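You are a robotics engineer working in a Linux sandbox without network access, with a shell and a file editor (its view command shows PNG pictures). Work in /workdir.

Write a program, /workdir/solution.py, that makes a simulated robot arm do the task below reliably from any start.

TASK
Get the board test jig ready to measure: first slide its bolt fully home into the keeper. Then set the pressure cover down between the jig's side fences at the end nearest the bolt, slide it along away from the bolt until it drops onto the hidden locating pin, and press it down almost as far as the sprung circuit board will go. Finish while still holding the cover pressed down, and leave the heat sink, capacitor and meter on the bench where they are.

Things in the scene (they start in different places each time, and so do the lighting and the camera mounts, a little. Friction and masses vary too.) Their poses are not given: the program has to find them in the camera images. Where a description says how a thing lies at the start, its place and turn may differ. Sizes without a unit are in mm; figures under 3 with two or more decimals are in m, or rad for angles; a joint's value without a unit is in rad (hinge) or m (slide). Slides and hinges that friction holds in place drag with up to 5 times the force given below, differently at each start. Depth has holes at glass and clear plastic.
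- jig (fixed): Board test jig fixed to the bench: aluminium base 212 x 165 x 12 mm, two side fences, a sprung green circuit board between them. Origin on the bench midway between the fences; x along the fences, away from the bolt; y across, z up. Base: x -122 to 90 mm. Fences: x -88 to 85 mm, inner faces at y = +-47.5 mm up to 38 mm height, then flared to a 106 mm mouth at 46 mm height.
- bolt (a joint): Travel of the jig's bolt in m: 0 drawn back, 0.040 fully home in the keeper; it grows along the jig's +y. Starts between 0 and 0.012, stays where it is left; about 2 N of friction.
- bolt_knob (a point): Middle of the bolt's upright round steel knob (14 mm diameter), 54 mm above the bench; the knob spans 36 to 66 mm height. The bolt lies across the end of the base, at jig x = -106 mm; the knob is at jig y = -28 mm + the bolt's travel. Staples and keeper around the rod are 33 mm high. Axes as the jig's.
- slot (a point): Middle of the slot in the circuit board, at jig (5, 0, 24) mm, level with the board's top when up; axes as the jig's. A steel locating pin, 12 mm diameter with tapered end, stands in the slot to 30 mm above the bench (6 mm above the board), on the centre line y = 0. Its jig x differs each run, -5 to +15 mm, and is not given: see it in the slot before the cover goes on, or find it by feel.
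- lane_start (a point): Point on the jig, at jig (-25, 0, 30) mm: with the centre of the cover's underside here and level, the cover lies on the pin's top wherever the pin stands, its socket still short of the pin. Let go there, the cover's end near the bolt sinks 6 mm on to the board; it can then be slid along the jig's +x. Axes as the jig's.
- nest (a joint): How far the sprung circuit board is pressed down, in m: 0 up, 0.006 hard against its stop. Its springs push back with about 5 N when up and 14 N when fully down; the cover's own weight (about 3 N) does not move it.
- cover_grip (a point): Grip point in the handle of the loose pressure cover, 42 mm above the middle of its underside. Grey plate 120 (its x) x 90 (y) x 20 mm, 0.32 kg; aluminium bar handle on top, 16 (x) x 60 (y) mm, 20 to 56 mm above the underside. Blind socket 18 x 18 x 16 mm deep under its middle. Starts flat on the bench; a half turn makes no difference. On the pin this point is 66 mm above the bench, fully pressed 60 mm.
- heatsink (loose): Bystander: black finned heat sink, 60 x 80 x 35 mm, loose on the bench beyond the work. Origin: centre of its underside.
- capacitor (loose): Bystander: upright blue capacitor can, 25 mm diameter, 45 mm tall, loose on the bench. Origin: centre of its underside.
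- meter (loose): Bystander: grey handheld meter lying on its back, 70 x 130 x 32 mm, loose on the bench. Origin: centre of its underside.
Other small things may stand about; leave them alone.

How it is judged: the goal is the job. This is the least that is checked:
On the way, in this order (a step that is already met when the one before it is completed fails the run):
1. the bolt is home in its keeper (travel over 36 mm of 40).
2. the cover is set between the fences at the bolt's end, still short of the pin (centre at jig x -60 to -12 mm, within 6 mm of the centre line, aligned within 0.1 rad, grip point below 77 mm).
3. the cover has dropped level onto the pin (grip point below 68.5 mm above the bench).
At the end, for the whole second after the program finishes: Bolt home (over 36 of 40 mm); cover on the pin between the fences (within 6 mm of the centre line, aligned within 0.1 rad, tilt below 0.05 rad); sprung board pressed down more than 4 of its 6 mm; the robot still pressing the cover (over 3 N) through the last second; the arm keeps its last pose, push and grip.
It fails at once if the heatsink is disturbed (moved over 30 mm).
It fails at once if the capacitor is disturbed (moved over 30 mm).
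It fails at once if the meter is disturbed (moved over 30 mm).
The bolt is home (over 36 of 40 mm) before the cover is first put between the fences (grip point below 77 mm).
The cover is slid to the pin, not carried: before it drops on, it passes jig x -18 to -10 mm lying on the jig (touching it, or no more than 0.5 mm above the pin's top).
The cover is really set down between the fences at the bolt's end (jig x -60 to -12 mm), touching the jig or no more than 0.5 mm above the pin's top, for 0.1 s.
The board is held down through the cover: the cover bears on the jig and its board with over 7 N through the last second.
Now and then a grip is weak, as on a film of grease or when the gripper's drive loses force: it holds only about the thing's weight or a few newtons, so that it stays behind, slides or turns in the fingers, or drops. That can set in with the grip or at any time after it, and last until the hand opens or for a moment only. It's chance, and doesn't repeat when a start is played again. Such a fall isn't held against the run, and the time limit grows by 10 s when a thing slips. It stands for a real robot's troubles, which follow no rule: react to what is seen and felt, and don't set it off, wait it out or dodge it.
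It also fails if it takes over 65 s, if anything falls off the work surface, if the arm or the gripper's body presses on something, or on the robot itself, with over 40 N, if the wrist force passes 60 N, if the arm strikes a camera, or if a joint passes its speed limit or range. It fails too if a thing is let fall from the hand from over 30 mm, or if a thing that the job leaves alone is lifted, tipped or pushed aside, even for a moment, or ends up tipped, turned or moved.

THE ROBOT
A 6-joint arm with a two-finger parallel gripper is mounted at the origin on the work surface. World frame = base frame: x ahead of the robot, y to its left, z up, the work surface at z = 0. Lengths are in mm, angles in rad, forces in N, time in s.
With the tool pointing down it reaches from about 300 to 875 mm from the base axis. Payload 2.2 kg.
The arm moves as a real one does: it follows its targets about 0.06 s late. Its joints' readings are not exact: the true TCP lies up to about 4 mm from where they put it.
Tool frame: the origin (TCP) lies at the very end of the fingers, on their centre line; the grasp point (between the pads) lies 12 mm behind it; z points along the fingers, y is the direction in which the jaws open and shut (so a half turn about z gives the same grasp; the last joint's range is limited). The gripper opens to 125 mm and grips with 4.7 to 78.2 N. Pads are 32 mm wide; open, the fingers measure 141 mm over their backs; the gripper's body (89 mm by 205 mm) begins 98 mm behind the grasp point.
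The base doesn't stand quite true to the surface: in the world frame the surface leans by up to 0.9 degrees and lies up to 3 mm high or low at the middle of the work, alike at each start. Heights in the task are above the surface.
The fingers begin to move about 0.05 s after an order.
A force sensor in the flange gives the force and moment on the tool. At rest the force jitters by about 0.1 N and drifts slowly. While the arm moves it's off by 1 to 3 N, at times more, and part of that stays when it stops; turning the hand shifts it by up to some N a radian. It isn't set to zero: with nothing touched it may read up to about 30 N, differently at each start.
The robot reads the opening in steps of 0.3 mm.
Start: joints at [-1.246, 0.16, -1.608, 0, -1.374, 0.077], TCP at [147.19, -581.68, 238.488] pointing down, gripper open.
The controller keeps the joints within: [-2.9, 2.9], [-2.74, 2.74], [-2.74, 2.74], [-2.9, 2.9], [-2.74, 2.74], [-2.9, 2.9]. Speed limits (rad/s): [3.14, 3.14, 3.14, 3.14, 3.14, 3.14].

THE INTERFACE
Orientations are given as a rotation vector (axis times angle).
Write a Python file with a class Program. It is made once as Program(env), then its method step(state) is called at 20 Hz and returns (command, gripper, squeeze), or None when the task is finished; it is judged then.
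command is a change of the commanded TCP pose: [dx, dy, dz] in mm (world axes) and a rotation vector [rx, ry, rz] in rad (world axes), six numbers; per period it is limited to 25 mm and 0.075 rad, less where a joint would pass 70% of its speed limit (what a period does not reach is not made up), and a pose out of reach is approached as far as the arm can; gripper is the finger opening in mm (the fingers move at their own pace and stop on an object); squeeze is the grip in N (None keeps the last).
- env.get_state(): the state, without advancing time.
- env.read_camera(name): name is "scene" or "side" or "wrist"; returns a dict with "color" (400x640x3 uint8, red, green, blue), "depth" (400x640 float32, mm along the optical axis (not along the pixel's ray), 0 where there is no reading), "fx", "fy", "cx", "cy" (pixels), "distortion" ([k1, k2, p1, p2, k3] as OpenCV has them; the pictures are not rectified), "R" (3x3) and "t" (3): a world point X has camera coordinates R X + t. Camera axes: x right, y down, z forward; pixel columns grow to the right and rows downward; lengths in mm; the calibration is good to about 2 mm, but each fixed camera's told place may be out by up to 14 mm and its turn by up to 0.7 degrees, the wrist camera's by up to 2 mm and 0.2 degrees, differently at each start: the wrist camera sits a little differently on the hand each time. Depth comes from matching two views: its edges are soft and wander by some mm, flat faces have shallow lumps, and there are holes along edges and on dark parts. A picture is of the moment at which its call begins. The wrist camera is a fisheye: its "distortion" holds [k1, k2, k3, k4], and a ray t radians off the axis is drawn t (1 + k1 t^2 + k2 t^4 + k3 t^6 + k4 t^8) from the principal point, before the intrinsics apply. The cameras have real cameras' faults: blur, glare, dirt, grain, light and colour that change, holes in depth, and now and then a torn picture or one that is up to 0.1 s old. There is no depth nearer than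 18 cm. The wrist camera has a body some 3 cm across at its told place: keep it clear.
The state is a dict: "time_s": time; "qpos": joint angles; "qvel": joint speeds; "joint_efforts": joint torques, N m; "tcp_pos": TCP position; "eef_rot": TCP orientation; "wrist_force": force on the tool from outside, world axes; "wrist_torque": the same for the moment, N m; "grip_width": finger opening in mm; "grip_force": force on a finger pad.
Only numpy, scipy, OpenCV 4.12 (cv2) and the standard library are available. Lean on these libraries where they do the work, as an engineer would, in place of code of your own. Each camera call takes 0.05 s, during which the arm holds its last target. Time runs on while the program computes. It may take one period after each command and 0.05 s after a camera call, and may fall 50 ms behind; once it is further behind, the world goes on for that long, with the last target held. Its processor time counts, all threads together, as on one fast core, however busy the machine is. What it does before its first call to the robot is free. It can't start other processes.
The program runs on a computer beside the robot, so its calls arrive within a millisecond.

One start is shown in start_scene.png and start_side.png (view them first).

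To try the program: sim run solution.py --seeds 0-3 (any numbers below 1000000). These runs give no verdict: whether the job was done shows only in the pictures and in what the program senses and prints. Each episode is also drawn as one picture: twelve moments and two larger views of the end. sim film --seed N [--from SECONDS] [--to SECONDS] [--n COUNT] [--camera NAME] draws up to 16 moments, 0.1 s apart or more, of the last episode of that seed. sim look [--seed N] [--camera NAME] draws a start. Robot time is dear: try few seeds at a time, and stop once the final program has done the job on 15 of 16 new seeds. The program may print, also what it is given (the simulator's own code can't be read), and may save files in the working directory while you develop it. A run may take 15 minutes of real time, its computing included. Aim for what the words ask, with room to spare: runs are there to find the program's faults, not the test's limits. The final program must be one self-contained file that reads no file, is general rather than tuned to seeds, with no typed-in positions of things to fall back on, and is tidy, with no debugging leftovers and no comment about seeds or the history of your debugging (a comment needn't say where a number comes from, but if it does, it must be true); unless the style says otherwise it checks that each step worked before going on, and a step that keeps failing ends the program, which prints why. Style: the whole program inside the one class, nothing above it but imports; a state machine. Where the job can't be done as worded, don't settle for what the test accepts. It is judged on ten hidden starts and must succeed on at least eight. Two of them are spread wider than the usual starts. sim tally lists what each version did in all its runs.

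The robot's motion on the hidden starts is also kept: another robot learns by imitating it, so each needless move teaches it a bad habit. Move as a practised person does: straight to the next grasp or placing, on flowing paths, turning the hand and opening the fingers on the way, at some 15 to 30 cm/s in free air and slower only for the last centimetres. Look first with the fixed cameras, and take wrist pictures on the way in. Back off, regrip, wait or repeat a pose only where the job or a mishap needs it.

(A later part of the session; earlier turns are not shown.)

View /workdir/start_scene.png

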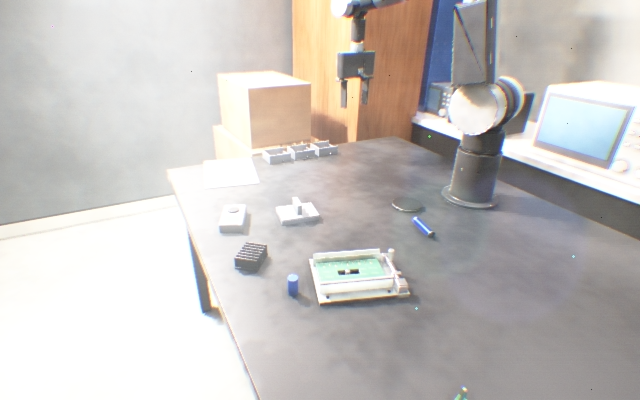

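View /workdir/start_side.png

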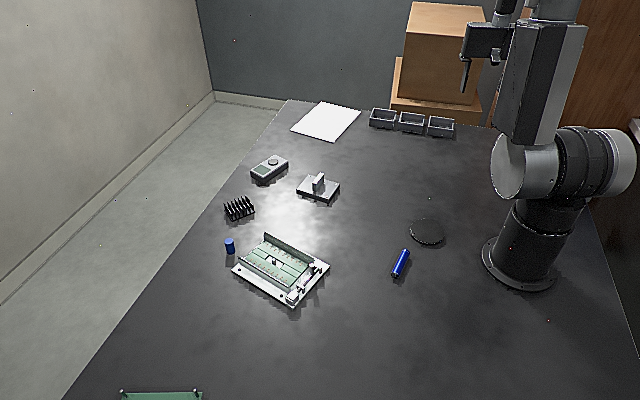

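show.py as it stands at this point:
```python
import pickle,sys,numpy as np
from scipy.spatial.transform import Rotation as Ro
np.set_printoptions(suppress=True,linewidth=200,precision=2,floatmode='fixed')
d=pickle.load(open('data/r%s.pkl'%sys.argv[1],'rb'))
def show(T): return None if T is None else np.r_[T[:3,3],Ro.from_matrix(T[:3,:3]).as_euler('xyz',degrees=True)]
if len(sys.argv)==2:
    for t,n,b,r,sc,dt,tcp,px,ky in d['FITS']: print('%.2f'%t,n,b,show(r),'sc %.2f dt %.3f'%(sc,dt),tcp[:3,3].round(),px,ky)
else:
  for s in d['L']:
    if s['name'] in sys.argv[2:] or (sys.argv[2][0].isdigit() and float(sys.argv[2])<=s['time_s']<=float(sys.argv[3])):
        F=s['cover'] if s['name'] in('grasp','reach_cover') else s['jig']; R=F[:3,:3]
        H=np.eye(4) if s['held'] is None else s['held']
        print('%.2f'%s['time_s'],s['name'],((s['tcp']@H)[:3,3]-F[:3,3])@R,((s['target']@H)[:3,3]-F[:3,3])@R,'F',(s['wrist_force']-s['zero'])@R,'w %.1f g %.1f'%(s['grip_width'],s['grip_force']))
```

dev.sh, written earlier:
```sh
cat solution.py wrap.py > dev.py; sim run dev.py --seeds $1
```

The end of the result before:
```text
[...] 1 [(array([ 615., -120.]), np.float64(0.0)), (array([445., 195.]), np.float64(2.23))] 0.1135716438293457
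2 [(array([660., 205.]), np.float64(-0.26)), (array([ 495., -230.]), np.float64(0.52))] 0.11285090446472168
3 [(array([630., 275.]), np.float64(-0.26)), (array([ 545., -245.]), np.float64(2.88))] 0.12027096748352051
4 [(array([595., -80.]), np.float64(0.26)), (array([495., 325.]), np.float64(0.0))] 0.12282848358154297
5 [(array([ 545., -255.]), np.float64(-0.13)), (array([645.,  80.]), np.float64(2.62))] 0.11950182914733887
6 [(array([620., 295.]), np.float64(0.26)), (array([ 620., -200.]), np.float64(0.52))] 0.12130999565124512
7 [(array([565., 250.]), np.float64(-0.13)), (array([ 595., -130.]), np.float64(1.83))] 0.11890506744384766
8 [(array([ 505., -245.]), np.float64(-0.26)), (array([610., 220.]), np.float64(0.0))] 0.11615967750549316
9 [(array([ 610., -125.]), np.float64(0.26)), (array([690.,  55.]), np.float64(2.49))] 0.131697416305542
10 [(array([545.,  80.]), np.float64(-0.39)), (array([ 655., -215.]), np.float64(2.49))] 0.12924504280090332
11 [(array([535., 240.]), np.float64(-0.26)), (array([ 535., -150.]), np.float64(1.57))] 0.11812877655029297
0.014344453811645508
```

```bash
cd /workdir; sh dev.sh 0-0; k=$(ls -t data/r* | head -1 | sed 's/.*\/r//;s/.pkl//'); python3 show.py $k; python3 show.py $k push_bolt grasp set_down slide press
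```

```text
seed 0: ran (26.9 s, 0.05 s of it while the program computed)
  peaks (forces smoothed over 0.04 s; joint_speed as a share of its limit): {'wrist_N': 20.34, 'joint_speed': 0.31}
  printed:
    485_200  survey@0.0 reach_bolt@0.2 push_bolt@3.9 reach_cover@5.8 grasp@7.3 carry@9.2 set_down@11.1 slide@12.4 press@14.9 None@25.6
    end [14.4 -0.1 21.4] pin 13.51726 30.444995634373107 F [ 0.2  0.9 10. ]
seed 0 drawn, picture: /workdir/pics/film_17_0.png
1 run
2.80 reach_bolt 13 [496.61 196.60   4.67   0.44   0.10 -20.06] sc 0.68 dt 0.024 [344.00  37.00 131.00] None -28.0
3.15 reach_bolt 13 [496.36 197.65   4.97   0.53   0.10 -19.85] sc 0.45 dt 0.035 [366.00 130.00 118.00] 12.802974 -19.441833
3.30 reach_bolt 13 [496.19 197.60   4.94   0.52   0.13 -19.83] sc 0.45 dt 0.028 [372.00 158.00 113.00] 13.905518 -19.327423
6.90 reach_cover 2 [627.87 -85.87   2.73  -0.29   0.14 157.44] sc 0.24 dt 0.013 [541.00  23.00 105.00] 13.51726 -18.828545
7.25 reach_cover 2 [628.62 -85.73   2.15  -0.18   0.15 157.73] sc 0.19 dt 0.016 [599.00 -50.00 102.00] 13.51726 -18.828545
7.35 reach_cover 2 [628.33 -85.80   1.95  -0.19   0.13 157.36] sc 0.20 dt 0.012 [611.00 -68.00 101.00] 13.51726 -18.828545
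10.80 carry 13 [497.86 198.71   4.34   0.42  -0.26 -19.78] sc 0.72 dt 0.019 [500.00 150.00 109.00] 13.51726 -18.828545
11.05 carry 13 [497.64 198.82   4.66   0.34  -0.21 -19.77] sc 0.63 dt 0.027 [477.00 194.00 106.00] 13.51726 -18.828545
3.90 push_bolt [-107.37  -43.04   52.99] [-106.07  -40.24   52.36] F [-0.08 -0.39 -0.87] w 0.6 g 0.0
3.95 push_bolt [-107.47  -43.12   50.81] [-106.07  -37.01   52.40] F [-0.81 -0.18 -0.43] w 0.6 g 0.0
4.00 push_bolt [-107.28  -42.45   50.14] [-106.07  -33.51   52.57] F [-0.42 -0.80  0.65] w 0.6 g 0.0
4.05 push_bolt [-107.60  -39.98   50.07] [-106.07  -30.01   52.76] F [-0.91 -0.99  0.29] w 0.6 g 0.0
4.10 push_bolt [-107.28  -36.03   50.56] [-106.07  -26.51   52.85] F [-0.35 -0.97  0.51] w 0.6 g 0.0
4.15 push_bolt [-106.82  -32.19   51.35] [-106.07  -23.01   52.78] F [ 0.66 -3.15 -1.81] w 0.6 g 2.9
4.20 push_bolt [-106.87  -30.94   50.97] [-106.07  -19.51   52.79] F [  1.64 -10.21   7.26] w 0.6 g 4.0
4.25 push_bolt [-106.92  -26.70   51.12] [-106.07  -16.01   52.76] F [ 1.50 -6.28  3.26] w 0.6 g 3.8
4.30 push_bolt [-106.92  -23.69   51.07] [-106.07  -12.67   52.75] F [ 1.57 -8.09  4.29] w 0.6 g 3.9
4.35 push_bolt [-106.93  -20.15   51.05] [-106.07  -10.04   52.74] F [ 1.37 -8.20  4.19] w 0.6 g 3.9
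4.40 push_bolt [-107.02  -16.77   51.03] [-106.07   -8.09   52.73] F [ 0.59 -7.24  4.37] w 0.6 g 3.8
4.45 push_bolt [-106.98  -13.99   51.05] [-106.07   -6.69   52.72] F [ 1.26 -7.01  4.48] w 0.6 g 3.8
4.50 push_bolt [-107.06  -11.83   50.99] [-106.07   -5.72   52.72] F [ 1.33 -7.04  5.01] w 0.6 g 3.8
4.55 push_bolt [-107.04  -10.37   51.02] [-106.07   -5.05   52.72] F [ 1.26 -6.93  5.22] w 0.6 g 3.8
4.60 push_bolt [-107.04   -9.35   51.05] [-106.07   -4.45   52.71] F [ 1.25 -7.04  5.04] w 0.6 g 3.8
4.65 push_bolt [-107.05   -8.76   51.00] [-106.07   -3.85   52.71] F [ 1.19 -7.36  5.01] w 0.6 g 3.8
4.70 push_bolt [-107.03   -8.24   51.04] [-106.07   -3.25   52.70] F [ 0.91 -7.57  5.16] w 0.6 g 3.8
4.75 push_bolt [-107.05   -7.74   51.00] [-106.07   -2.65   52.70] F [ 1.16 -7.88  5.36] w 0.6 g 3.8
4.80 push_bolt [-107.04   -7.16   51.03] [-106.07   -2.05   52.69] F [ 1.04 -7.55  4.81] w 0.6 g 3.8
4.85 push_bolt [-107.08   -6.57   51.02] [-106.07   -1.45   52.69] F [ 1.22 -7.85  4.84] w 0.6 g 3.8
4.90 push_bolt [-107.09   -5.99   51.02] [-106.07   -0.85   52.69] F [ 1.11 -7.49  5.04] w 0.6 g 3.8
4.95 push_bolt [-107.03   -5.36   51.04] [-106.07   -0.25   52.68] F [ 1.02 -7.29  4.92] w 0.6 g 3.8
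5.00 push_bolt [-107.07   -4.78   51.01] [-106.07    0.35   52.68] F [ 0.91 -7.59  5.13] w 0.6 g 3.8
5.05 push_bolt [-107.07   -4.20   51.01] [-106.07    0.95   52.68] F [ 0.79 -7.67  5.27] w 0.6 g 3.8
5.10 push_bolt [-107.08   -3.61   51.01] [-106.07    1.55   52.68] F [ 0.69 -7.66  5.05] w 0.6 g 3.8
5.15 push_bolt [-107.04   -2.96   51.05] [-106.07    2.15   52.67] F [ 0.46 -7.87  5.04] w 0.6 g 3.8
5.20 push_bolt [-107.08   -2.64   51.04] [-106.07    2.75   52.66] F [ 0.85 -8.84  5.94] w 0.6 g 4.8
5.25 push_bolt [-107.08   -2.65   50.99] [-106.07    3.35   52.66] F [  0.90 -11.17   8.02] w 0.6 g 5.3
5.30 push_bolt [-107.05   -2.69   50.96] [-106.07    3.95   52.67] F [  0.99 -11.79   9.04] w 0.6 g 6.0
5.35 push_bolt [-107.07   -2.64   51.00] [-106.07    4.55   52.67] F [  1.05 -12.60  10.22] w 0.6 g 6.6
5.40 push_bolt [-107.12   -2.66   50.96] [-106.07    5.15   52.68] F [  0.98 -13.75  10.30] w 0.6 g 7.1
5.45 push_bolt [-107.07   -2.59   51.02] [-106.07    5.75   52.67] F [  1.29 -14.95  11.52] w 0.6 g 7.6
5.50 push_bolt [-107.07   -2.61   51.01] [-106.20    2.84   54.08] F [ 0.19 -1.75  0.85] w 0.6 g 8.1
5.55 push_bolt [-107.08   -2.61   51.03] [-106.35   -0.13   57.13] F [ 0.77 -1.56  1.10] w 0.6 g 8.3
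5.60 push_bolt [-107.19   -2.62   51.33] [-106.52   -3.06   61.70] F [  2.47   2.07 -12.04] w 0.6 g 6.0
5.65 push_bolt [-107.93   -2.69   52.69] [-106.75   -5.79   67.76] F [ -0.28   9.27 -16.55] w 0.6 g 2.2
5.70 push_bolt [-108.66   -2.50   57.72] [-106.98   -7.99   75.50] F [ -2.35  12.24 -13.22] w 0.6 g 0.9
7.35 grasp [ 23.07 -10.39  99.42] [10.45 -5.47 99.12] F [-3.81  2.75 -0.23] w 48.1 g 0.0
7.45 grasp [14.13 -7.58 99.08] [ 4.75 -2.55 96.41] F [-4.33 -0.87 -0.95] w 48.1 g 0.0
7.50 grasp [12.62 -5.45 99.14] [ 0.65 -0.32 92.76] F [ 5.51 -0.66  1.44] w 48.1 g 0.0
7.55 grasp [ 5.26 -4.55 97.69] [-2.52  1.14 88.17] F [-0.89 -4.39  0.91] w 48.1 g 0.0
7.60 grasp [ 0.43 -0.66 94.60] [-4.57  2.18 82.65] F [ 0.66 -0.33  1.01] w 48.1 g 0.0
7.65 grasp [-3.32  1.58 89.60] [-5.43  2.65 76.19] F [-0.26 -0.15  0.72] w 48.1 g 0.0
7.70 grasp [-4.77  2.69 83.40] [-4.95  2.45 68.88] F [ 0.76 -1.50 -0.11] w 48.1 g 0.0
7.75 grasp [-5.71  3.34 76.80] [-4.14  2.10 61.38] F [ 1.42 -0.82  0.17] w 48.1 g 0.0
7.80 grasp [-6.41  3.02 70.26] [-3.42  1.71 53.97] F [-0.08 -1.81  0.71] w 48.1 g 0.0
7.85 grasp [-5.59  2.68 63.09] [-2.66  1.33 46.58] F [ 0.12 -2.08  0.88] w 48.1 g 0.0
7.90 grasp [-4.05  2.80 55.28] [-1.88  0.99 39.71] F [ 1.11 -1.91  0.55] w 48.1 g 0.0
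7.95 grasp [-2.48  2.65 47.43] [-1.17  0.70 33.96] F [ 1.41 -1.20  0.13] w 48.1 g 0.0
8.00 grasp [-1.24  2.04 40.17] [-0.64  0.46 29.78] F [ 1.37 -1.18 -0.50] w 48.1 g 0.0
8.05 grasp [-0.03  1.67 33.85] [-0.29  0.31 27.19] F [ 1.12 -1.99 -1.52] w 48.1 g 0.0
8.10 grasp [ 0.92  1.35 29.17] [-0.08  0.22 25.80] F [ 0.98 -1.80 -0.93] w 48.1 g 0.0
8.15 grasp [ 1.25  1.01 26.42] [-0.08  0.22 25.20] F [ 0.25  0.39 -0.11] w 48.1 g 0.0
8.20 grasp [ 0.77  0.57 25.57] [-0.08  0.22 24.60] F [-0.01  0.18  0.42] w 48.1 g 0.0
8.25 grasp [-0.11  0.23 25.75] [-0.08  0.22 24.00] F [-0.59  0.49  1.33] w 48.1 g 0.0
8.30 grasp [-0.68  0.07 25.93] [-0.08  0.22 23.40] F [-0.62  0.24  1.41] w 48.1 g 0.0
8.35 grasp [-0.82  0.08 25.61] [-0.08  0.22 22.80] F [-0.17  0.71  1.79] w 48.1 g 0.0
8.40 grasp [-0.82  0.09 25.09] [-0.08  0.22 22.20] F [-0.09  0.56  1.28] w 48.1 g 0.0
8.45 grasp [-0.94  0.02 24.53] [-0.08  0.22 21.60] F [-0.03  0.21  1.50] w 48.1 g 0.0
8.50 grasp [-1.14 -0.01 23.98] [-0.08  0.22 21.00] F [-0.52 -0.06  1.25] w 48.1 g 0.0
8.55 grasp [-1.04  0.01 23.22] [-0.08  0.22 20.40] F [-0.37  0.16  1.12] w 48.1 g 0.0
8.60 grasp [-0.77  0.12 22.39] [-0.08  0.22 19.80] F [-0.52  0.33  0.96] w 48.1 g 0.0
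8.65 grasp [-0.52  0.17 21.56] [-0.08  0.22 19.20] F [-0.52  0.73  0.73] w 48.1 g 0.0
8.70 grasp [-0.41  0.19 20.82] [-0.08  0.22 18.60] F [-0.39  0.31  1.09] w 48.1 g 0.0
8.75 grasp [-0.42  0.19 20.20] [-0.08  0.22 18.00] F [-0.49 -0.01  1.01] w 48.1 g 0.0
8.80 grasp [-0.47  0.22 20.01] [-0.08  0.22 18.05] F [0.55 0.23 2.62] w 48.1 g 0.3
8.85 grasp [-0.56  0.23 19.92] [-0.08  0.22 18.23] F [0.81 0.03 6.86] w 48.1 g 2.8
8.90 grasp [ 0.33  0.31 19.87] [-0.08  0.22 18.50] F [ 4.39  0.52 10.06] w 42.0 g 4.6
8.95 grasp [-0.22  0.11 19.87] [-0.08  0.22 18.72] F [2.94 0.55 8.41] w 31.1 g 3.8
9.00 grasp [-3.16 -0.28 20.26] [-0.08  0.22 18.76] F [-4.36 -0.97  2.36] w 18.1 g 0.0
9.05 grasp [-1.92  0.07 20.19] [-0.08  0.22 18.97] F [-0.85  1.54  7.79] w 15.8 g 59.9
9.10 grasp [-1.92  0.07 20.19] [-0.08  0.22 19.19] F [-0.11  0.65  8.53] w 15.8 g 59.9
11.05 set_down [-17.12 -10.76  81.23] [-23.84  -3.99  78.79] F [-1.62  2.01  0.26] w 15.8 g 59.9
11.15 set_down [-22.02  -5.78  80.23] [-26.81  -1.14  75.74] F [-3.24  1.36 -0.42] w 15.8 g 59.9
11.20 set_down [-20.85  -5.10  79.97] [-28.42   0.55  71.76] F [ 2.92 -4.15  1.51] w 15.8 g 59.9
11.25 set_down [-22.71  -1.10  77.73] [-29.03   1.43  66.88] F [0.93 0.27 2.12] w 15.8 g 59.9
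11.30 set_down [-25.26   1.40  73.52] [-28.76   1.30  61.19] F [-0.63  0.07  2.01] w 15.8 g 59.9
11.35 set_down [-26.57   1.45  67.81] [-28.32   0.75  56.13] F [ 0.28 -1.11  1.34] w 15.8 g 59.9
11.40 set_down [-27.53   0.87  61.16] [-28.09   0.35  52.60] F [ 0.40 -0.56 -0.04] w 15.8 g 59.9
11.45 set_down [-28.10  -0.56  54.74] [-28.02   0.08  50.58] F [ 1.36 -1.54 -1.70] w 15.8 g 59.9
11.50 set_down [-29.03  -1.83  49.89] [-28.02   0.08  48.08] F [-0.30 -0.24 -1.95] w 15.8 g 59.9
11.55 set_down [-29.23  -2.47  47.43] [-28.02   0.08  45.58] F [-0.69 -0.64 -0.04] w 15.8 g 59.9
11.60 set_down [-28.08  -1.36  46.36] [-28.02   0.08  43.08] F [-0.34 -0.40  1.62] w 15.8 g 59.9
11.65 set_down [-26.70   0.19  45.08] [-28.02   0.08  40.58] F [0.79 0.97 2.37] w 15.8 g 59.9
11.70 set_down [-26.33   0.51  43.05] [-28.02   0.08  38.08] F [0.55 0.10 1.71] w 15.8 g 59.9
11.75 set_down [-26.64   0.10  40.41] [-28.02   0.08  35.98] F [ 0.63 -0.51  1.46] w 15.8 g 59.9
11.80 set_down [-27.04  -0.34  37.59] [-28.02   0.08  34.58] F [0.22 0.23 1.10] w 15.8 g 59.9
11.85 set_down [-27.30  -0.74  35.08] [-28.02   0.08  33.81] F [ 0.15 -0.35  0.77] w 15.8 g 59.9
11.90 set_down [-27.47  -1.06  33.29] [-28.02   0.08  33.31] F [ 0.68 -0.01  0.30] w 15.8 g 59.9
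11.95 set_down [-27.55  -1.17  32.35] [-28.02   0.08  32.81] F [0.64 0.04 0.29] w 15.8 g 59.9
12.00 set_down [-27.26  -0.89  32.14] [-28.02   0.08  32.31] F [ 0.39 -0.04  0.83] w 15.8 g 59.9
12.05 set_down [-26.85  -0.49  32.08] [-28.02   0.08  31.81] F [0.20 0.18 0.91] w 15.8 g 59.9
12.10 set_down [-26.61  -0.22  31.88] [-28.02   0.08  31.31] F [0.38 0.09 0.98] w 15.8 g 59.9
12.15 set_down [-26.67  -0.20  31.42] [-28.02   0.08  30.81] F [0.62 0.25 1.17] w 15.8 g 59.9
12.20 set_down [-26.76  -0.35  30.85] [-28.02   0.08  30.31] F [0.38 0.10 1.39] w 15.8 g 59.9
12.25 set_down [-26.79  -0.39  30.59] [-28.02   0.08  30.30] F [-0.95 -0.12  4.58] w 15.8 g 59.9
12.30 set_down [-26.43  -0.04  30.48] [-28.02   0.08  30.38] F [-1.44 -0.03  7.62] w 15.8 g 59.9
12.35 set_down [-26.33   0.01  30.48] [-28.02   0.08  30.45] F [-0.80 -0.01  7.39] w 15.8 g 59.9
12.40 set_down [-26.29  -0.01  30.50] [-28.02   0.08  30.52] F [-1.10 -0.09  7.50] w 15.8 g 59.9
12.45 slide [-26.34  -0.03  30.44] [-26.02   0.08  30.59] F [-0.97 -0.23  7.29] w 15.8 g 59.9
12.50 slide [-26.33  -0.02  30.47] [-24.02   0.08  30.70] F [-1.35  0.22  8.61] w 15.8 g 59.9
12.55 slide [-25.96  -0.13  30.37] [-22.02   0.08  30.98] F [-4.59  0.48 14.29] w 15.8 g 60.0
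12.60 slide [-23.51  -0.11  30.36] [-20.02   0.08  31.23] F [-2.28  0.77 13.41] w 15.8 g 60.0
12.65 slide [-21.18  -0.09  30.35] [-18.02   0.08  31.44] F [-2.04  0.22 12.09] w 15.8 g 60.0
12.70 slide [-19.25  -0.08  30.39] [-16.02   0.08  31.62] F [-2.23  0.09 10.79] w 15.8 g 59.9
12.75 slide [-17.24  -0.30  30.38] [-14.02   0.08  31.78] F [-2.28  0.09 10.48] w 15.8 g 59.9
12.80 slide [-15.27  -0.41  30.44] [-12.02   0.08  31.92] F [-1.91  0.63  9.61] w 15.8 g 59.9
12.85 slide [-13.48  -0.58  30.37] [-10.02   0.08  32.05] F [-2.02  0.16  9.19] w 15.8 g 59.9
12.90 slide [-11.52  -0.73  30.41] [-8.02  0.08 32.14] F [-1.61  0.27  8.21] w 15.8 g 59.9
12.95 slide [-9.67 -0.92 30.40] [-6.02  0.08 32.22] F [-1.38 -0.23  7.62] w 15.8 g 59.9
13.00 slide [-7.72 -1.05 30.38] [-4.02  0.08 32.27] F [-0.88 -0.08  6.56] w 15.8 g 59.9
13.05 slide [-5.75 -1.18 30.38] [-2.02  0.08 32.29] F [-0.75 -0.04  5.67] w 15.8 g 59.9
13.10 slide [-3.72 -1.22 30.40] [-0.02  0.08 32.27] F [-0.77  0.61  4.38] w 15.8 g 59.9
13.15 slide [-1.74 -1.27 30.35] [ 1.98  0.08 32.23] F [-0.16  0.07  3.72] w 15.8 g 59.9
13.20 slide [ 0.28 -1.28 30.32] [ 3.98  0.08 32.19] F [-0.54  0.09  3.49] w 15.8 g 59.9
13.25 slide [ 2.33 -1.25 30.32] [ 5.98  0.08 32.11] F [-0.46  0.03  2.46] w 15.8 g 59.9
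13.30 slide [ 4.39 -1.22 30.32] [ 7.80  0.08 32.00] F [ 0.09 -0.25  1.31] w 15.8 g 59.9
13.35 slide [ 6.39 -1.21 30.28] [ 9.23  0.08 31.90] F [-0.00  0.03  1.64] w 15.8 g 59.9
13.40 slide [ 8.36 -1.15 30.22] [10.26  0.08 31.78] F [-0.07  0.11  0.97] w 15.8 g 59.9
13.45 slide [10.01 -1.13 30.18] [10.96  0.08 31.67] F [-0.32  0.44  1.43] w 15.8 g 59.9
13.50 slide [11.14 -1.05 30.24] [11.44  0.08 31.55] F [-0.14  0.23  0.97] w 15.8 g 59.9
13.55 slide [11.86 -0.98 30.23] [11.77  0.08 31.43] F [-0.18  0.37  0.98] w 15.8 g 59.9
13.60 slide [12.27 -0.97 30.22] [12.02  0.08 31.31] F [-0.15  0.01  0.97] w 15.8 g 59.9
13.65 slide [12.55 -0.83 30.23] [12.21  0.08 31.18] F [-0.17  0.12  0.84] w 15.8 g 59.9
13.70 slide [12.75 -0.83 30.19] [12.37  0.08 31.06] F [0.03 0.04 0.88] w 15.8 g 59.9
13.75 slide [12.89 -0.76 30.18] [12.49  0.08 30.94] F [-0.19  0.01  1.03] w 15.8 g 59.9
13.80 slide [12.98 -0.80 30.08] [12.60  0.08 30.82] F [-0.11 -0.13  1.03] w 15.8 g 59.9
13.85 slide [13.04 -0.81 29.98] [12.70  0.08 30.70] F [-0.06  0.11  1.00] w 15.8 g 59.9
13.90 slide [13.17 -0.86 29.94] [12.76  0.08 30.58] F [-0.19  0.03  1.12] w 15.8 g 59.9
13.95 slide [13.22 -0.91 29.81] [12.82  0.08 30.47] F [-0.46  0.09  1.06] w 15.8 g 59.9
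14.00 slide [13.27 -0.96 29.70] [12.87  0.08 30.35] F [-0.12  0.30  1.15] w 15.8 g 59.9
14.05 slide [13.30 -0.99 29.59] [12.92  0.08 30.23] F [-0.43  0.25  0.96] w 15.8 g 59.9
14.10 slide [13.26 -1.08 29.45] [12.97  0.08 30.12] F [-0.38  0.23  1.41] w 15.8 g 59.9
14.15 slide [13.39 -1.02 29.34] [13.00  0.08 30.00] F [-0.44  0.42  1.05] w 15.8 g 59.9
14.20 slide [13.58 -0.88 29.23] [13.00  0.08 29.89] F [-0.08  0.30  1.07] w 15.8 g 59.9
14.25 slide [13.70 -0.84 29.12] [13.00  0.08 29.77] F [-0.19  0.12  1.30] w 15.8 g 59.9
14.30 slide [13.76 -0.77 29.03] [13.00  0.08 29.66] F [-0.13  0.29  1.15] w 15.8 g 59.9
14.35 slide [13.81 -0.73 28.92] [13.00  0.08 29.55] F [-0.17  0.00  1.20] w 15.8 g 59.9
14.40 slide [13.84 -0.66 28.83] [13.00  0.08 29.42] F [ 0.06 -0.03  0.95] w 15.8 g 59.9
14.45 slide [13.96 -0.64 28.76] [13.00  0.08 29.31] F [-0.21 -0.07  1.12] w 15.8 g 59.9
14.50 slide [14.04 -0.48 28.73] [13.00  0.08 29.19] F [-0.18  0.21  1.20] w 15.8 g 59.9
14.55 slide [14.05 -0.50 28.59] [13.00  0.08 29.08] F [-0.22 -0.03  1.18] w 15.8 g 59.9
14.60 slide [14.06 -0.50 28.48] [13.00  0.08 28.97] F [-0.14  0.21  1.25] w 15.8 g 59.9
14.65 slide [14.11 -0.45 28.37] [13.00  0.08 28.85] F [-0.12 -0.13  1.01] w 15.8 g 59.9
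14.70 slide [14.14 -0.39 28.30] [13.00  0.08 28.73] F [ 0.04 -0.10  1.19] w 15.8 g 59.9
14.75 slide [14.21 -0.33 28.24] [13.00  0.08 28.61] F [-0.17 -0.19  1.04] w 15.8 g 59.9
14.80 slide [14.19 -0.36 28.11] [13.00  0.08 28.49] F [-0.04 -0.20  0.99] w 15.8 g 59.9
< truncated lines 163-208 >
...9.87] [13.00  0.08 19.46] F [-1.41 -0.12 12.77] w 15.8 g 59.9
17.15 press [14.42 -0.08 19.78] [13.00  0.08 19.26] F [-1.82 -0.64 12.91] w 15.8 g 59.9
17.20 press [14.37 -0.13 19.57] [13.00  0.08 19.06] F [-1.53 -0.61 13.12] w 15.8 g 59.9
17.25 press [14.39 -0.17 19.42] [13.00  0.08 18.86] F [-2.18 -0.54 13.36] w 15.8 g 59.9
17.30 press [14.41 -0.13 19.28] [13.00  0.08 18.66] F [-1.97 -0.77 13.57] w 15.8 g 59.9
17.35 press [14.38 -0.15 19.08] [13.00  0.08 18.46] F [-1.81 -0.67 13.64] w 15.8 g 59.9
17.40 press [14.42 -0.13 18.96] [13.00  0.08 18.26] F [-2.17 -0.90 14.15] w 15.8 g 59.9
17.45 press [14.38 -0.13 18.79] [13.00  0.08 18.06] F [-2.14 -0.91 14.34] w 15.8 g 59.9
17.50 press [14.36 -0.15 18.60] [13.00  0.08 17.86] F [-2.21 -1.13 14.45] w 15.8 g 59.9
17.55 press [14.39 -0.16 18.46] [13.00  0.08 17.66] F [-2.12 -0.93 14.36] w 15.8 g 59.9
17.60 press [14.35 -0.11 18.30] [13.00  0.08 17.46] F [-2.32 -1.24 14.44] w 15.8 g 59.9
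17.65 press [14.37 -0.15 18.12] [13.00  0.08 17.26] F [-2.61 -1.14 16.89] w 15.8 g 59.9
17.70 press [14.41 -0.12 18.17] [13.00  0.08 17.06] F [-2.88 -1.40 16.28] w 15.8 g 59.9
17.75 press [14.38 -0.13 18.13] [13.00  0.08 16.86] F [-3.27 -1.57 18.02] w 15.8 g 59.9
17.80 press [14.39 -0.12 18.15] [13.00  0.08 16.66] F [-3.65 -1.50 19.16] w 15.8 g 59.9
17.85 press [14.37 -0.14 18.11] [13.00  0.08 16.46] F [-3.99 -1.84 20.01] w 15.8 g 59.9
17.90 press [14.39 -0.13 18.12] [13.00  0.08 16.26] F [-4.27 -2.04 21.56] w 15.8 g 59.9
17.95 press [14.43 -0.12 18.13] [13.00  0.08 16.26] F [-4.58 -2.20 22.70] w 15.8 g 59.9
18.00 press [14.38 -0.17 18.10] [13.00  0.08 16.26] F [-4.65 -2.23 23.88] w 15.8 g 59.9
18.05 press [14.38 -0.12 18.13] [13.00  0.08 16.26] F [-4.66 -2.43 23.83] w 15.8 g 59.9
18.10 press [14.39 -0.16 18.09] [13.00  0.08 16.26] F [-4.54 -2.49 23.74] w 15.8 g 59.9
18.15 press [14.39 -0.11 18.12] [13.00  0.08 16.26] F [-4.54 -2.41 23.86] w 15.8 g 59.9
18.20 press [14.44 -0.10 18.15] [13.00  0.08 16.26] F [-4.73 -2.35 23.71] w 15.8 g 59.9
18.25 press [14.42 -0.12 18.14] [13.00  0.08 16.31] F [-4.76 -2.52 23.89] w 15.8 g 59.9
18.30 press [14.44 -0.15 18.12] [13.00  0.08 16.36] F [-4.43 -2.42 23.86] w 15.8 g 59.9
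18.35 press [14.39 -0.14 18.10] [13.00  0.08 16.41] F [-4.69 -2.46 23.65] w 15.8 g 59.9
18.40 press [14.40 -0.13 18.10] [13.00  0.08 16.46] F [-4.54 -2.38 23.71] w 15.8 g 59.9
18.45 press [14.36 -0.14 18.10] [13.00  0.08 16.51] F [-4.80 -2.55 23.77] w 15.8 g 59.9
18.50 press [14.42 -0.11 18.15] [13.00  0.08 16.56] F [-4.71 -2.64 23.88] w 15.8 g 59.9
18.55 press [14.39 -0.15 18.10] [13.00  0.08 16.61] F [-4.63 -2.31 23.81] w 15.8 g 59.9
18.60 press [14.41 -0.12 18.13] [13.00  0.08 16.66] F [-4.90 -2.51 24.01] w 15.8 g 59.9
18.65 press [14.40 -0.12 18.13] [13.00  0.08 16.71] F [-4.67 -2.30 23.60] w 15.8 g 59.9
18.70 press [14.44 -0.11 18.17] [13.00  0.08 16.76] F [-4.55 -2.42 23.73] w 15.8 g 59.9
18.75 press [14.38 -0.12 18.11] [13.00  0.08 16.81] F [-4.66 -2.40 23.73] w 15.8 g 59.9
18.80 press [14.40 -0.10 18.13] [13.00  0.08 16.86] F [-4.70 -2.49 23.40] w 15.8 g 59.9
18.85 press [14.36 -0.16 18.07] [13.00  0.08 16.91] F [-4.62 -2.52 23.89] w 15.8 g 59.9
18.90 press [14.36 -0.13 18.10] [13.00  0.08 16.96] F [-4.72 -2.48 23.62] w 15.8 g 59.9
18.95 press [14.41 -0.11 18.12] [13.00  0.08 17.01] F [-4.68 -2.39 23.72] w 15.8 g 59.9
19.00 press [14.42 -0.11 18.14] [13.00  0.08 17.06] F [-4.74 -2.71 23.90] w 15.8 g 59.9
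19.05 press [14.41 -0.12 18.14] [13.00  0.08 17.11] F [-4.48 -2.46 23.80] w 15.8 g 59.9
19.10 press [14.39 -0.15 18.10] [13.00  0.08 17.16] F [-4.56 -2.37 23.78] w 15.8 g 59.9
19.15 press [14.42 -0.11 18.14] [13.00  0.08 17.21] F [-4.46 -2.33 23.81] w 15.8 g 59.9
19.20 press [14.41 -0.13 18.11] [13.00  0.08 17.26] F [-4.49 -2.53 23.78] w 15.8 g 59.9
19.25 press [14.37 -0.13 18.10] [13.00  0.08 17.31] F [-4.67 -2.36 23.85] w 15.8 g 59.9
19.30 press [14.44 -0.10 18.15] [13.00  0.08 17.36] F [-4.82 -2.52 23.83] w 15.8 g 59.9
19.35 press [14.42 -0.10 18.13] [13.00  0.08 17.41] F [-4.70 -2.40 23.81] w 15.8 g 59.9
19.40 press [14.42 -0.16 18.11] [13.00  0.08 17.46] F [-4.76 -2.69 23.82] w 15.8 g 59.9
19.45 press [14.41 -0.12 18.14] [13.00  0.08 17.51] F [-4.84 -2.48 23.98] w 15.8 g 59.9
19.50 press [14.36 -0.17 18.11] [13.00  0.08 17.56] F [-4.80 -2.49 23.83] w 15.8 g 59.9
19.55 press [14.38 -0.16 18.12] [13.00  0.08 17.61] F [-4.67 -2.51 23.17] w 15.8 g 59.9
19.60 press [14.39 -0.11 18.13] [13.00  0.08 17.66] F [-4.41 -2.28 23.01] w 15.8 g 59.9
19.65 press [14.40 -0.15 18.13] [13.00  0.08 17.71] F [-4.46 -2.33 22.61] w 15.8 g 59.9
19.70 press [14.41 -0.11 18.14] [13.00  0.08 17.76] F [-4.30 -2.22 22.01] w 15.8 g 59.9
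19.75 press [14.39 -0.15 18.13] [13.00  0.08 17.81] F [-4.37 -2.34 22.01] w 15.8 g 59.9
19.80 press [14.39 -0.12 18.13] [13.00  0.08 17.86] F [-4.35 -1.92 21.91] w 15.8 g 59.9
19.85 press [14.38 -0.12 18.12] [13.00  0.08 17.91] F [-4.33 -2.22 21.56] w 15.8 g 59.9
19.90 press [14.41 -0.14 18.14] [13.00  0.08 17.96] F [-4.41 -2.17 21.27] w 15.8 g 59.9
19.95 press [14.39 -0.15 18.13] [13.00  0.08 18.01] F [-4.24 -2.26 21.14] w 15.8 g 59.9
20.00 press [14.39 -0.10 18.13] [13.00  0.08 18.06] F [-4.09 -2.06 20.89] w 15.8 g 59.9
20.05 press [14.40 -0.13 18.11] [13.00  0.08 18.11] F [-4.17 -2.17 20.45] w 15.8 g 59.9
20.10 press [14.38 -0.15 18.12] [13.00  0.08 18.16] F [-4.14 -2.16 20.47] w 15.8 g 59.9
20.15 press [14.38 -0.16 18.12] [13.00  0.08 18.21] F [-3.71 -2.15 20.17] w 15.8 g 59.9
20.20 press [14.38 -0.16 18.10] [13.00  0.08 18.26] F [-3.70 -2.10 19.92] w 15.8 g 59.9
20.25 press [14.42 -0.14 18.14] [13.00  0.08 18.31] F [-3.78 -1.86 19.40] w 15.8 g 59.9
20.30 press [14.38 -0.14 18.15] [13.00  0.08 18.36] F [-3.65 -1.86 19.27] w 15.8 g 59.9
20.35 press [14.36 -0.16 18.12] [13.00  0.08 18.41] F [-3.52 -1.69 18.76] w 15.8 g 59.9
20.40 press [14.43 -0.13 18.14] [13.00  0.08 18.46] F [-3.61 -1.82 18.45] w 15.8 g 59.9
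20.45 press [14.38 -0.16 18.13] [13.00  0.08 18.51] F [-3.34 -1.65 18.30] w 15.8 g 59.9
20.50 press [14.39 -0.13 18.17] [13.00  0.08 18.56] F [-3.10 -1.56 17.87] w 15.8 g 59.9
20.55 press [14.37 -0.13 18.15] [13.00  0.08 18.61] F [-3.29 -1.62 17.53] w 15.8 g 59.9
20.60 press [14.37 -0.13 18.15] [13.00  0.08 18.66] F [-2.98 -1.57 17.38] w 15.8 g 59.9
20.65 press [14.38 -0.12 18.14] [13.00  0.08 18.71] F [-3.06 -1.36 17.12] w 15.8 g 59.9
20.70 press [14.36 -0.15 18.15] [13.00  0.08 18.76] F [-2.98 -1.34 16.66] w 15.8 g 59.9
20.75 press [14.40 -0.13 18.16] [13.00  0.08 18.81] F [-2.75 -1.37 16.52] w 15.8 g 59.9
20.80 press [14.41 -0.11 18.19] [13.00  0.08 18.86] F [-2.68 -1.35 16.13] w 15.8 g 59.9
20.85 press [14.38 -0.15 18.14] [13.00  0.08 18.91] F [-2.79 -1.40 16.00] w 15.8 g 59.9
20.90 press [14.42 -0.14 18.18] [13.00  0.08 18.96] F [-2.55 -1.21 15.54] w 15.8 g 59.9
20.95 press [14.39 -0.15 18.16] [13.00  0.08 19.01] F [-2.58 -1.00 15.39] w 15.8 g 59.9
21.00 press [14.36 -0.13 18.15] [13.00  0.08 19.06] F [-2.62 -1.25 15.09] w 15.8 g 59.9
21.05 press [14.35 -0.15 18.16] [13.00  0.08 19.11] F [-2.46 -1.14 14.94] w 15.8 g 59.9
21.10 press [14.38 -0.14 18.22] [13.00  0.08 19.16] F [-2.58 -1.01 15.08] w 15.8 g 59.9
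21.15 press [14.43 -0.13 18.26] [13.00  0.08 19.21] F [-2.34 -0.89 14.70] w 15.8 g 59.9
21.20 press [14.39 -0.15 18.29] [13.00  0.08 19.26] F [-2.44 -0.90 14.83] w 15.8 g 59.9
21.25 press [14.37 -0.15 18.34] [13.00  0.08 19.31] F [-2.31 -1.00 14.60] w 15.8 g 59.9
21.30 press [14.39 -0.12 18.37] [13.00  0.08 19.36] F [-2.41 -0.72 14.60] w 15.8 g 59.9
21.35 press [14.38 -0.14 18.36] [13.00  0.08 19.41] F [-2.32 -1.06 14.60] w 15.8 g 59.9
21.40 press [14.40 -0.13 18.43] [13.00  0.08 19.46] F [-2.28 -0.66 14.70] w 15.8 g 59.9
21.45 press [14.37 -0.14 18.44] [13.00  0.08 19.51] F [-2.08 -0.81 14.62] w 15.8 g 59.9
21.50 press [14.39 -0.11 18.51] [13.00  0.08 19.56] F [-2.34 -0.79 14.41] w 15.8 g 59.9
21.55 press [14.39 -0.12 18.55] [13.00  0.08 19.61] F [-2.60 -0.64 14.41] w 15.8 g 59.9
21.60 press [14.36 -0.15 18.57] [13.00  0.08 19.66] F [-1.93 -0.78 14.47] w 15.8 g 59.9
21.65 press [14.37 -0.13 18.60] [13.00  0.08 19.71] F [-2.17 -0.42 14.28] w 15.8 g 59.9
21.70 press [14.40 -0.15 18.64] [13.00  0.08 19.76] F [-2.22 -0.80 14.07] w 15.8 g 59.9
21.75 press [14.40 -0.09 18.70] [13.00  0.08 19.81] F [-2.27 -0.25 14.02] w 15.8 g 59.9
21.80 press [14.39 -0.11 18.71] [13.00  0.08 19.86] F [-1.94 -0.54 14.08] w 15.8 g 59.9
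21.85 press [14.37 -0.14 18.72] [13.00  0.08 19.91] F [-1.85 -0.49 14.21] w 15.8 g 59.9
21.90 press [14.40 -0.11 18.78] [13.00  0.08 19.96] F [-2.06 -0.45 14.00] w 15.8 g 59.9
21.95 press [14.36 -0.14 18.81] [13.00  0.08 20.01] F [-2.04 -0.60 13.94] w 15.8 g 59.9
22.00 press [14.39 -0.15 18.83] [13.00  0.08 20.06] F [-2.09 -0.44 14.10] w 15.8 g 59.9
22.05 press [14.40 -0.16 18.89] [13.00  0.08 20.11] F [-2.01 -0.46 14.01] w 15.8 g 59.9
22.10 press [14.38 -0.14 18.90] [13.00  0.08 20.16] F [-1.99 -0.43 14.04] w 15.8 g 59.9
22.15 press [14.41 -0.12 18.96] [13.00  0.08 20.21] F [-2.13 -0.34 13.63] w 15.8 g 59.9
22.20 press [14.37 -0.14 18.97] [13.00  0.08 20.26] F [-1.78 -0.33 13.68] w 15.8 g 59.9
22.25 press [14.40 -0.13 19.06] [13.00  0.08 20.31] F [-1.89 -0.50 13.48] w 15.8 g 59.9
22.30 press [14.36 -0.19 19.03] [13.00  0.08 20.36] F [-1.88 -0.17 13.52] w 15.8 g 59.9
22.35 press [14.41 -0.15 19.10] [13.00  0.08 20.41] F [-1.87 -0.01 13.45] w 15.8 g 59.9
22.40 press [14.40 -0.13 19.13] [13.00  0.08 20.46] F [-1.84 -0.21 13.49] w 15.8 g 59.9
22.45 press [14.37 -0.12 19.17] [13.00  0.08 20.51] F [-1.67 -0.15 13.50] w 15.8 g 59.9
22.50 press [14.40 -0.14 19.20] [13.00  0.08 20.56] F [-1.61 -0.09 13.33] w 15.8 g 59.9
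22.55 press [14.38 -0.13 19.24] [13.00  0.08 20.61] F [-1.68 -0.23 13.05] w 15.8 g 59.9
22.60 press [14.39 -0.15 19.29] [13.00  0.08 20.66] F [-1.70 -0.04 13.23] w 15.8 g 59.9
22.65 press [14.38 -0.16 19.30] [13.00  0.08 20.71] F [-1.55 -0.27 13.26] w 15.8 g 59.9
22.70 press [14.38 -0.17 19.33] [13.00  0.08 20.76] F [-1.59 -0.00 12.99] w 15.8 g 59.9
22.75 press [14.38 -0.09 19.40] [13.00  0.08 20.81] F [-1.40  0.04 12.89] w 15.8 g 59.9
22.80 press [14.40 -0.17 19.39] [13.00  0.08 20.86] F [-1.44  0.07 12.82] w 15.8 g 59.9
22.85 press [14.38 -0.12 19.46] [13.00  0.08 20.91] F [-1.33  0.18 12.85] w 15.8 g 59.9
22.90 press [14.39 -0.15 19.48] [13.00  0.08 20.96] F [-1.38  0.03 12.89] w 15.8 g 59.9
22.95 press [14.43 -0.11 19.55] [13.00  0.08 21.01] F [-1.38  0.12 12.83] w 15.8 g 59.9
23.00 press [14.39 -0.18 19.55] [13.00  0.08 21.06] F [-1.28  0.01 12.82] w 15.8 g 59.9
23.05 press [14.39 -0.14 19.58] [13.00  0.08 21.11] F [-1.42 -0.01 12.99] w 15.8 g 59.9
23.10 press [14.40 -0.16 19.63] [13.00  0.08 21.16] F [-1.34  0.19 12.72] w 15.8 g 59.9
23.15 press [14.44 -0.11 19.70] [13.00  0.08 21.21] F [-1.19  0.17 12.56] w 15.8 g 59.9
23.20 press [14.43 -0.14 19.73] [13.00  0.08 21.26] F [-1.34  0.08 12.62] w 15.8 g 59.9
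23.25 press [14.40 -0.11 19.75] [13.00  0.08 21.31] F [-1.14  0.17 12.48] w 15.8 g 59.9
23.30 press [14.47 -0.11 19.82] [13.00  0.08 21.36] F [-1.14  0.24 12.50] w 15.8 g 59.9
23.35 press [14.37 -0.15 19.79] [13.00  0.08 21.41] F [-1.06  0.30 12.41] w 15.8 g 59.9
23.40 press [14.41 -0.16 19.85] [13.00  0.08 21.46] F [-1.06  0.22 12.45] w 15.8 g 59.9
23.45 press [14.40 -0.13 19.88] [13.00  0.08 21.51] F [-1.16  0.17 12.33] w 15.8 g 59.9
23.50 press [14.41 -0.12 19.95] [13.00  0.08 21.56] F [-0.94  0.34 12.24] w 15.8 g 59.9
23.55 press [14.40 -0.12 19.95] [13.00  0.08 21.61] F [-0.99  0.33 12.37] w 15.8 g 59.9
23.60 press [14.37 -0.15 19.97] [13.00  0.08 21.66] F [-0.95  0.44 12.20] w 15.8 g 59.9
23.65 press [14.36 -0.13 20.01] [13.00  0.08 21.71] F [-0.92 -0.04 12.09] w 15.8 g 59.9
23.70 press [14.41 -0.14 20.07] [13.00  0.08 21.76] F [-0.89  0.19 12.30] w 15.8 g 59.9
23.75 press [14.37 -0.16 20.07] [13.00  0.08 21.81] F [-1.21  0.27 11.91] w 15.8 g 59.9
23.80 press [14.42 -0.11 20.18] [13.00  0.08 21.86] F [-0.82  0.31 12.05] w 15.8 g 59.9
23.85 press [14.40 -0.11 20.19] [13.00  0.08 21.91] F [-0.82  0.39 11.83] w 15.8 g 59.9
23.90 press [14.40 -0.15 20.19] [13.00  0.08 21.96] F [-0.77  0.47 11.82] w 15.8 g 59.9
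23.95 press [14.40 -0.17 20.22] [13.00  0.08 22.01] F [-0.58  0.43 11.70] w 15.8 g 59.9
24.00 press [14.41 -0.17 20.27] [13.00  0.08 22.06] F [-0.90  0.23 11.59] w 15.8 g 59.9
24.05 press [14.39 -0.17 20.30] [13.00  0.08 22.11] F [-0.64  0.50 11.42] w 15.8 g 59.9
24.10 press [14.39 -0.12 20.35] [13.00  0.08 22.16] F [-0.62  0.35 11.48] w 15.8 g 59.9
24.15 press [14.42 -0.13 20.35] [13.00  0.08 22.21] F [-0.51  0.43 11.67] w 15.8 g 59.9
24.20 press [14.37 -0.17 20.39] [13.00  0.08 22.26] F [-0.41  0.48 11.45] w 15.8 g 59.9
24.25 press [14.38 -0.14 20.43] [13.00  0.08 22.31] F [-0.38  0.60 11.45] w 15.8 g 59.9
24.30 press [14.44 -0.15 20.51] [13.00  0.08 22.36] F [-0.28  0.41 11.24] w 15.8 g 59.9
24.35 press [14.43 -0.11 20.54] [13.00  0.08 22.41] F [-0.30  0.60 11.18] w 15.8 g 59.9
24.40 press [14.40 -0.12 20.56] [13.00  0.08 22.46] F [-0.34  0.43 11.16] w 15.8 g 59.9
24.45 press [14.40 -0.08 20.61] [13.00  0.08 22.51] F [-0.22  0.43 11.03] w 15.8 g 59.9
24.50 press [14.41 -0.16 20.61] [13.00  0.08 22.56] F [-0.31  0.36 11.06] w 15.8 g 59.9
24.55 press [14.35 -0.16 20.62] [13.00  0.08 22.61] F [-0.10  0.56 10.91] w 15.8 g 59.9
24.60 press [14.39 -0.17 20.67] [13.00  0.08 22.66] F [-0.24  0.72 11.08] w 15.8 g 59.9
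24.65 press [14.34 -0.13 20.68] [13.00  0.08 22.71] F [-0.49  0.59 11.10] w 15.8 g 59.9
24.70 press [14.37 -0.14 20.75] [13.00  0.08 22.76] F [-0.41  0.66 10.70] w 15.8 g 59.9
24.75 press [14.41 -0.12 20.80] [13.00  0.08 22.81] F [-0.43  0.61 10.90] w 15.8 g 59.9
24.80 press [14.40 -0.15 20.84] [13.00  0.08 22.86] F [-0.35  1.11 10.85] w 15.8 g 59.9
24.85 press [14.44 -0.15 20.90] [13.00  0.08 22.91] F [-0.32  0.67 10.80] w 15.8 g 59.9
24.90 press [14.40 -0.14 20.92] [13.00  0.08 22.96] F [-0.16  0.74 10.68] w 15.8 g 59.9
24.95 press [14.42 -0.14 20.94] [13.00  0.08 23.01] F [-0.01  0.73 10.53] w 15.8 g 59.9
25.00 press [14.44 -0.15 20.99] [13.00  0.08 23.06] F [-0.33  0.79 10.60] w 15.8 g 59.9
25.05 press [14.42 -0.13 21.00] [13.00  0.08 23.11] F [ 0.06  0.82 10.55] w 15.8 g 59.9
25.10 press [14.38 -0.14 21.03] [13.00  0.08 23.16] F [-0.16  0.61 10.44] w 15.8 g 59.9
25.15 press [14.39 -0.16 21.06] [13.00  0.08 23.21] F [-0.02  0.83 10.27] w 15.8 g 59.9
25.20 press [14.44 -0.17 21.12] [13.00  0.08 23.26] F [-0.01  0.92 10.39] w 15.8 g 59.9
25.25 press [14.40 -0.14 21.15] [13.00  0.08 23.31] F [ 0.16  0.76 10.24] w 15.8 g 59.9
25.30 press [14.40 -0.16 21.18] [13.00  0.08 23.36] F [ 0.09  0.90 10.27] w 15.8 g 59.9
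25.35 press [14.41 -0.14 21.24] [13.00  0.08 23.41] F [-0.17  0.80 10.15] w 15.8 g 59.9
25.40 press [14.39 -0.10 21.28] [13.00  0.08 23.46] F [ 0.18  0.82 10.10] w 15.8 g 59.9
25.45 press [14.43 -0.15 21.32] [13.00  0.08 23.51] F [ 0.17  1.03 10.12] w 15.8 g 59.9
25.50 press [14.42 -0.14 21.33] [13.00  0.08 23.56] F [ 0.05  1.21 10.02] w 15.8 g 59.9
25.55 press [14.42 -0.13 21.38] [13.00  0.08 23.61] F [ 0.19  0.77 10.01] w 15.8 g 59.9
```

View /workdir/pics/film_17_0.png

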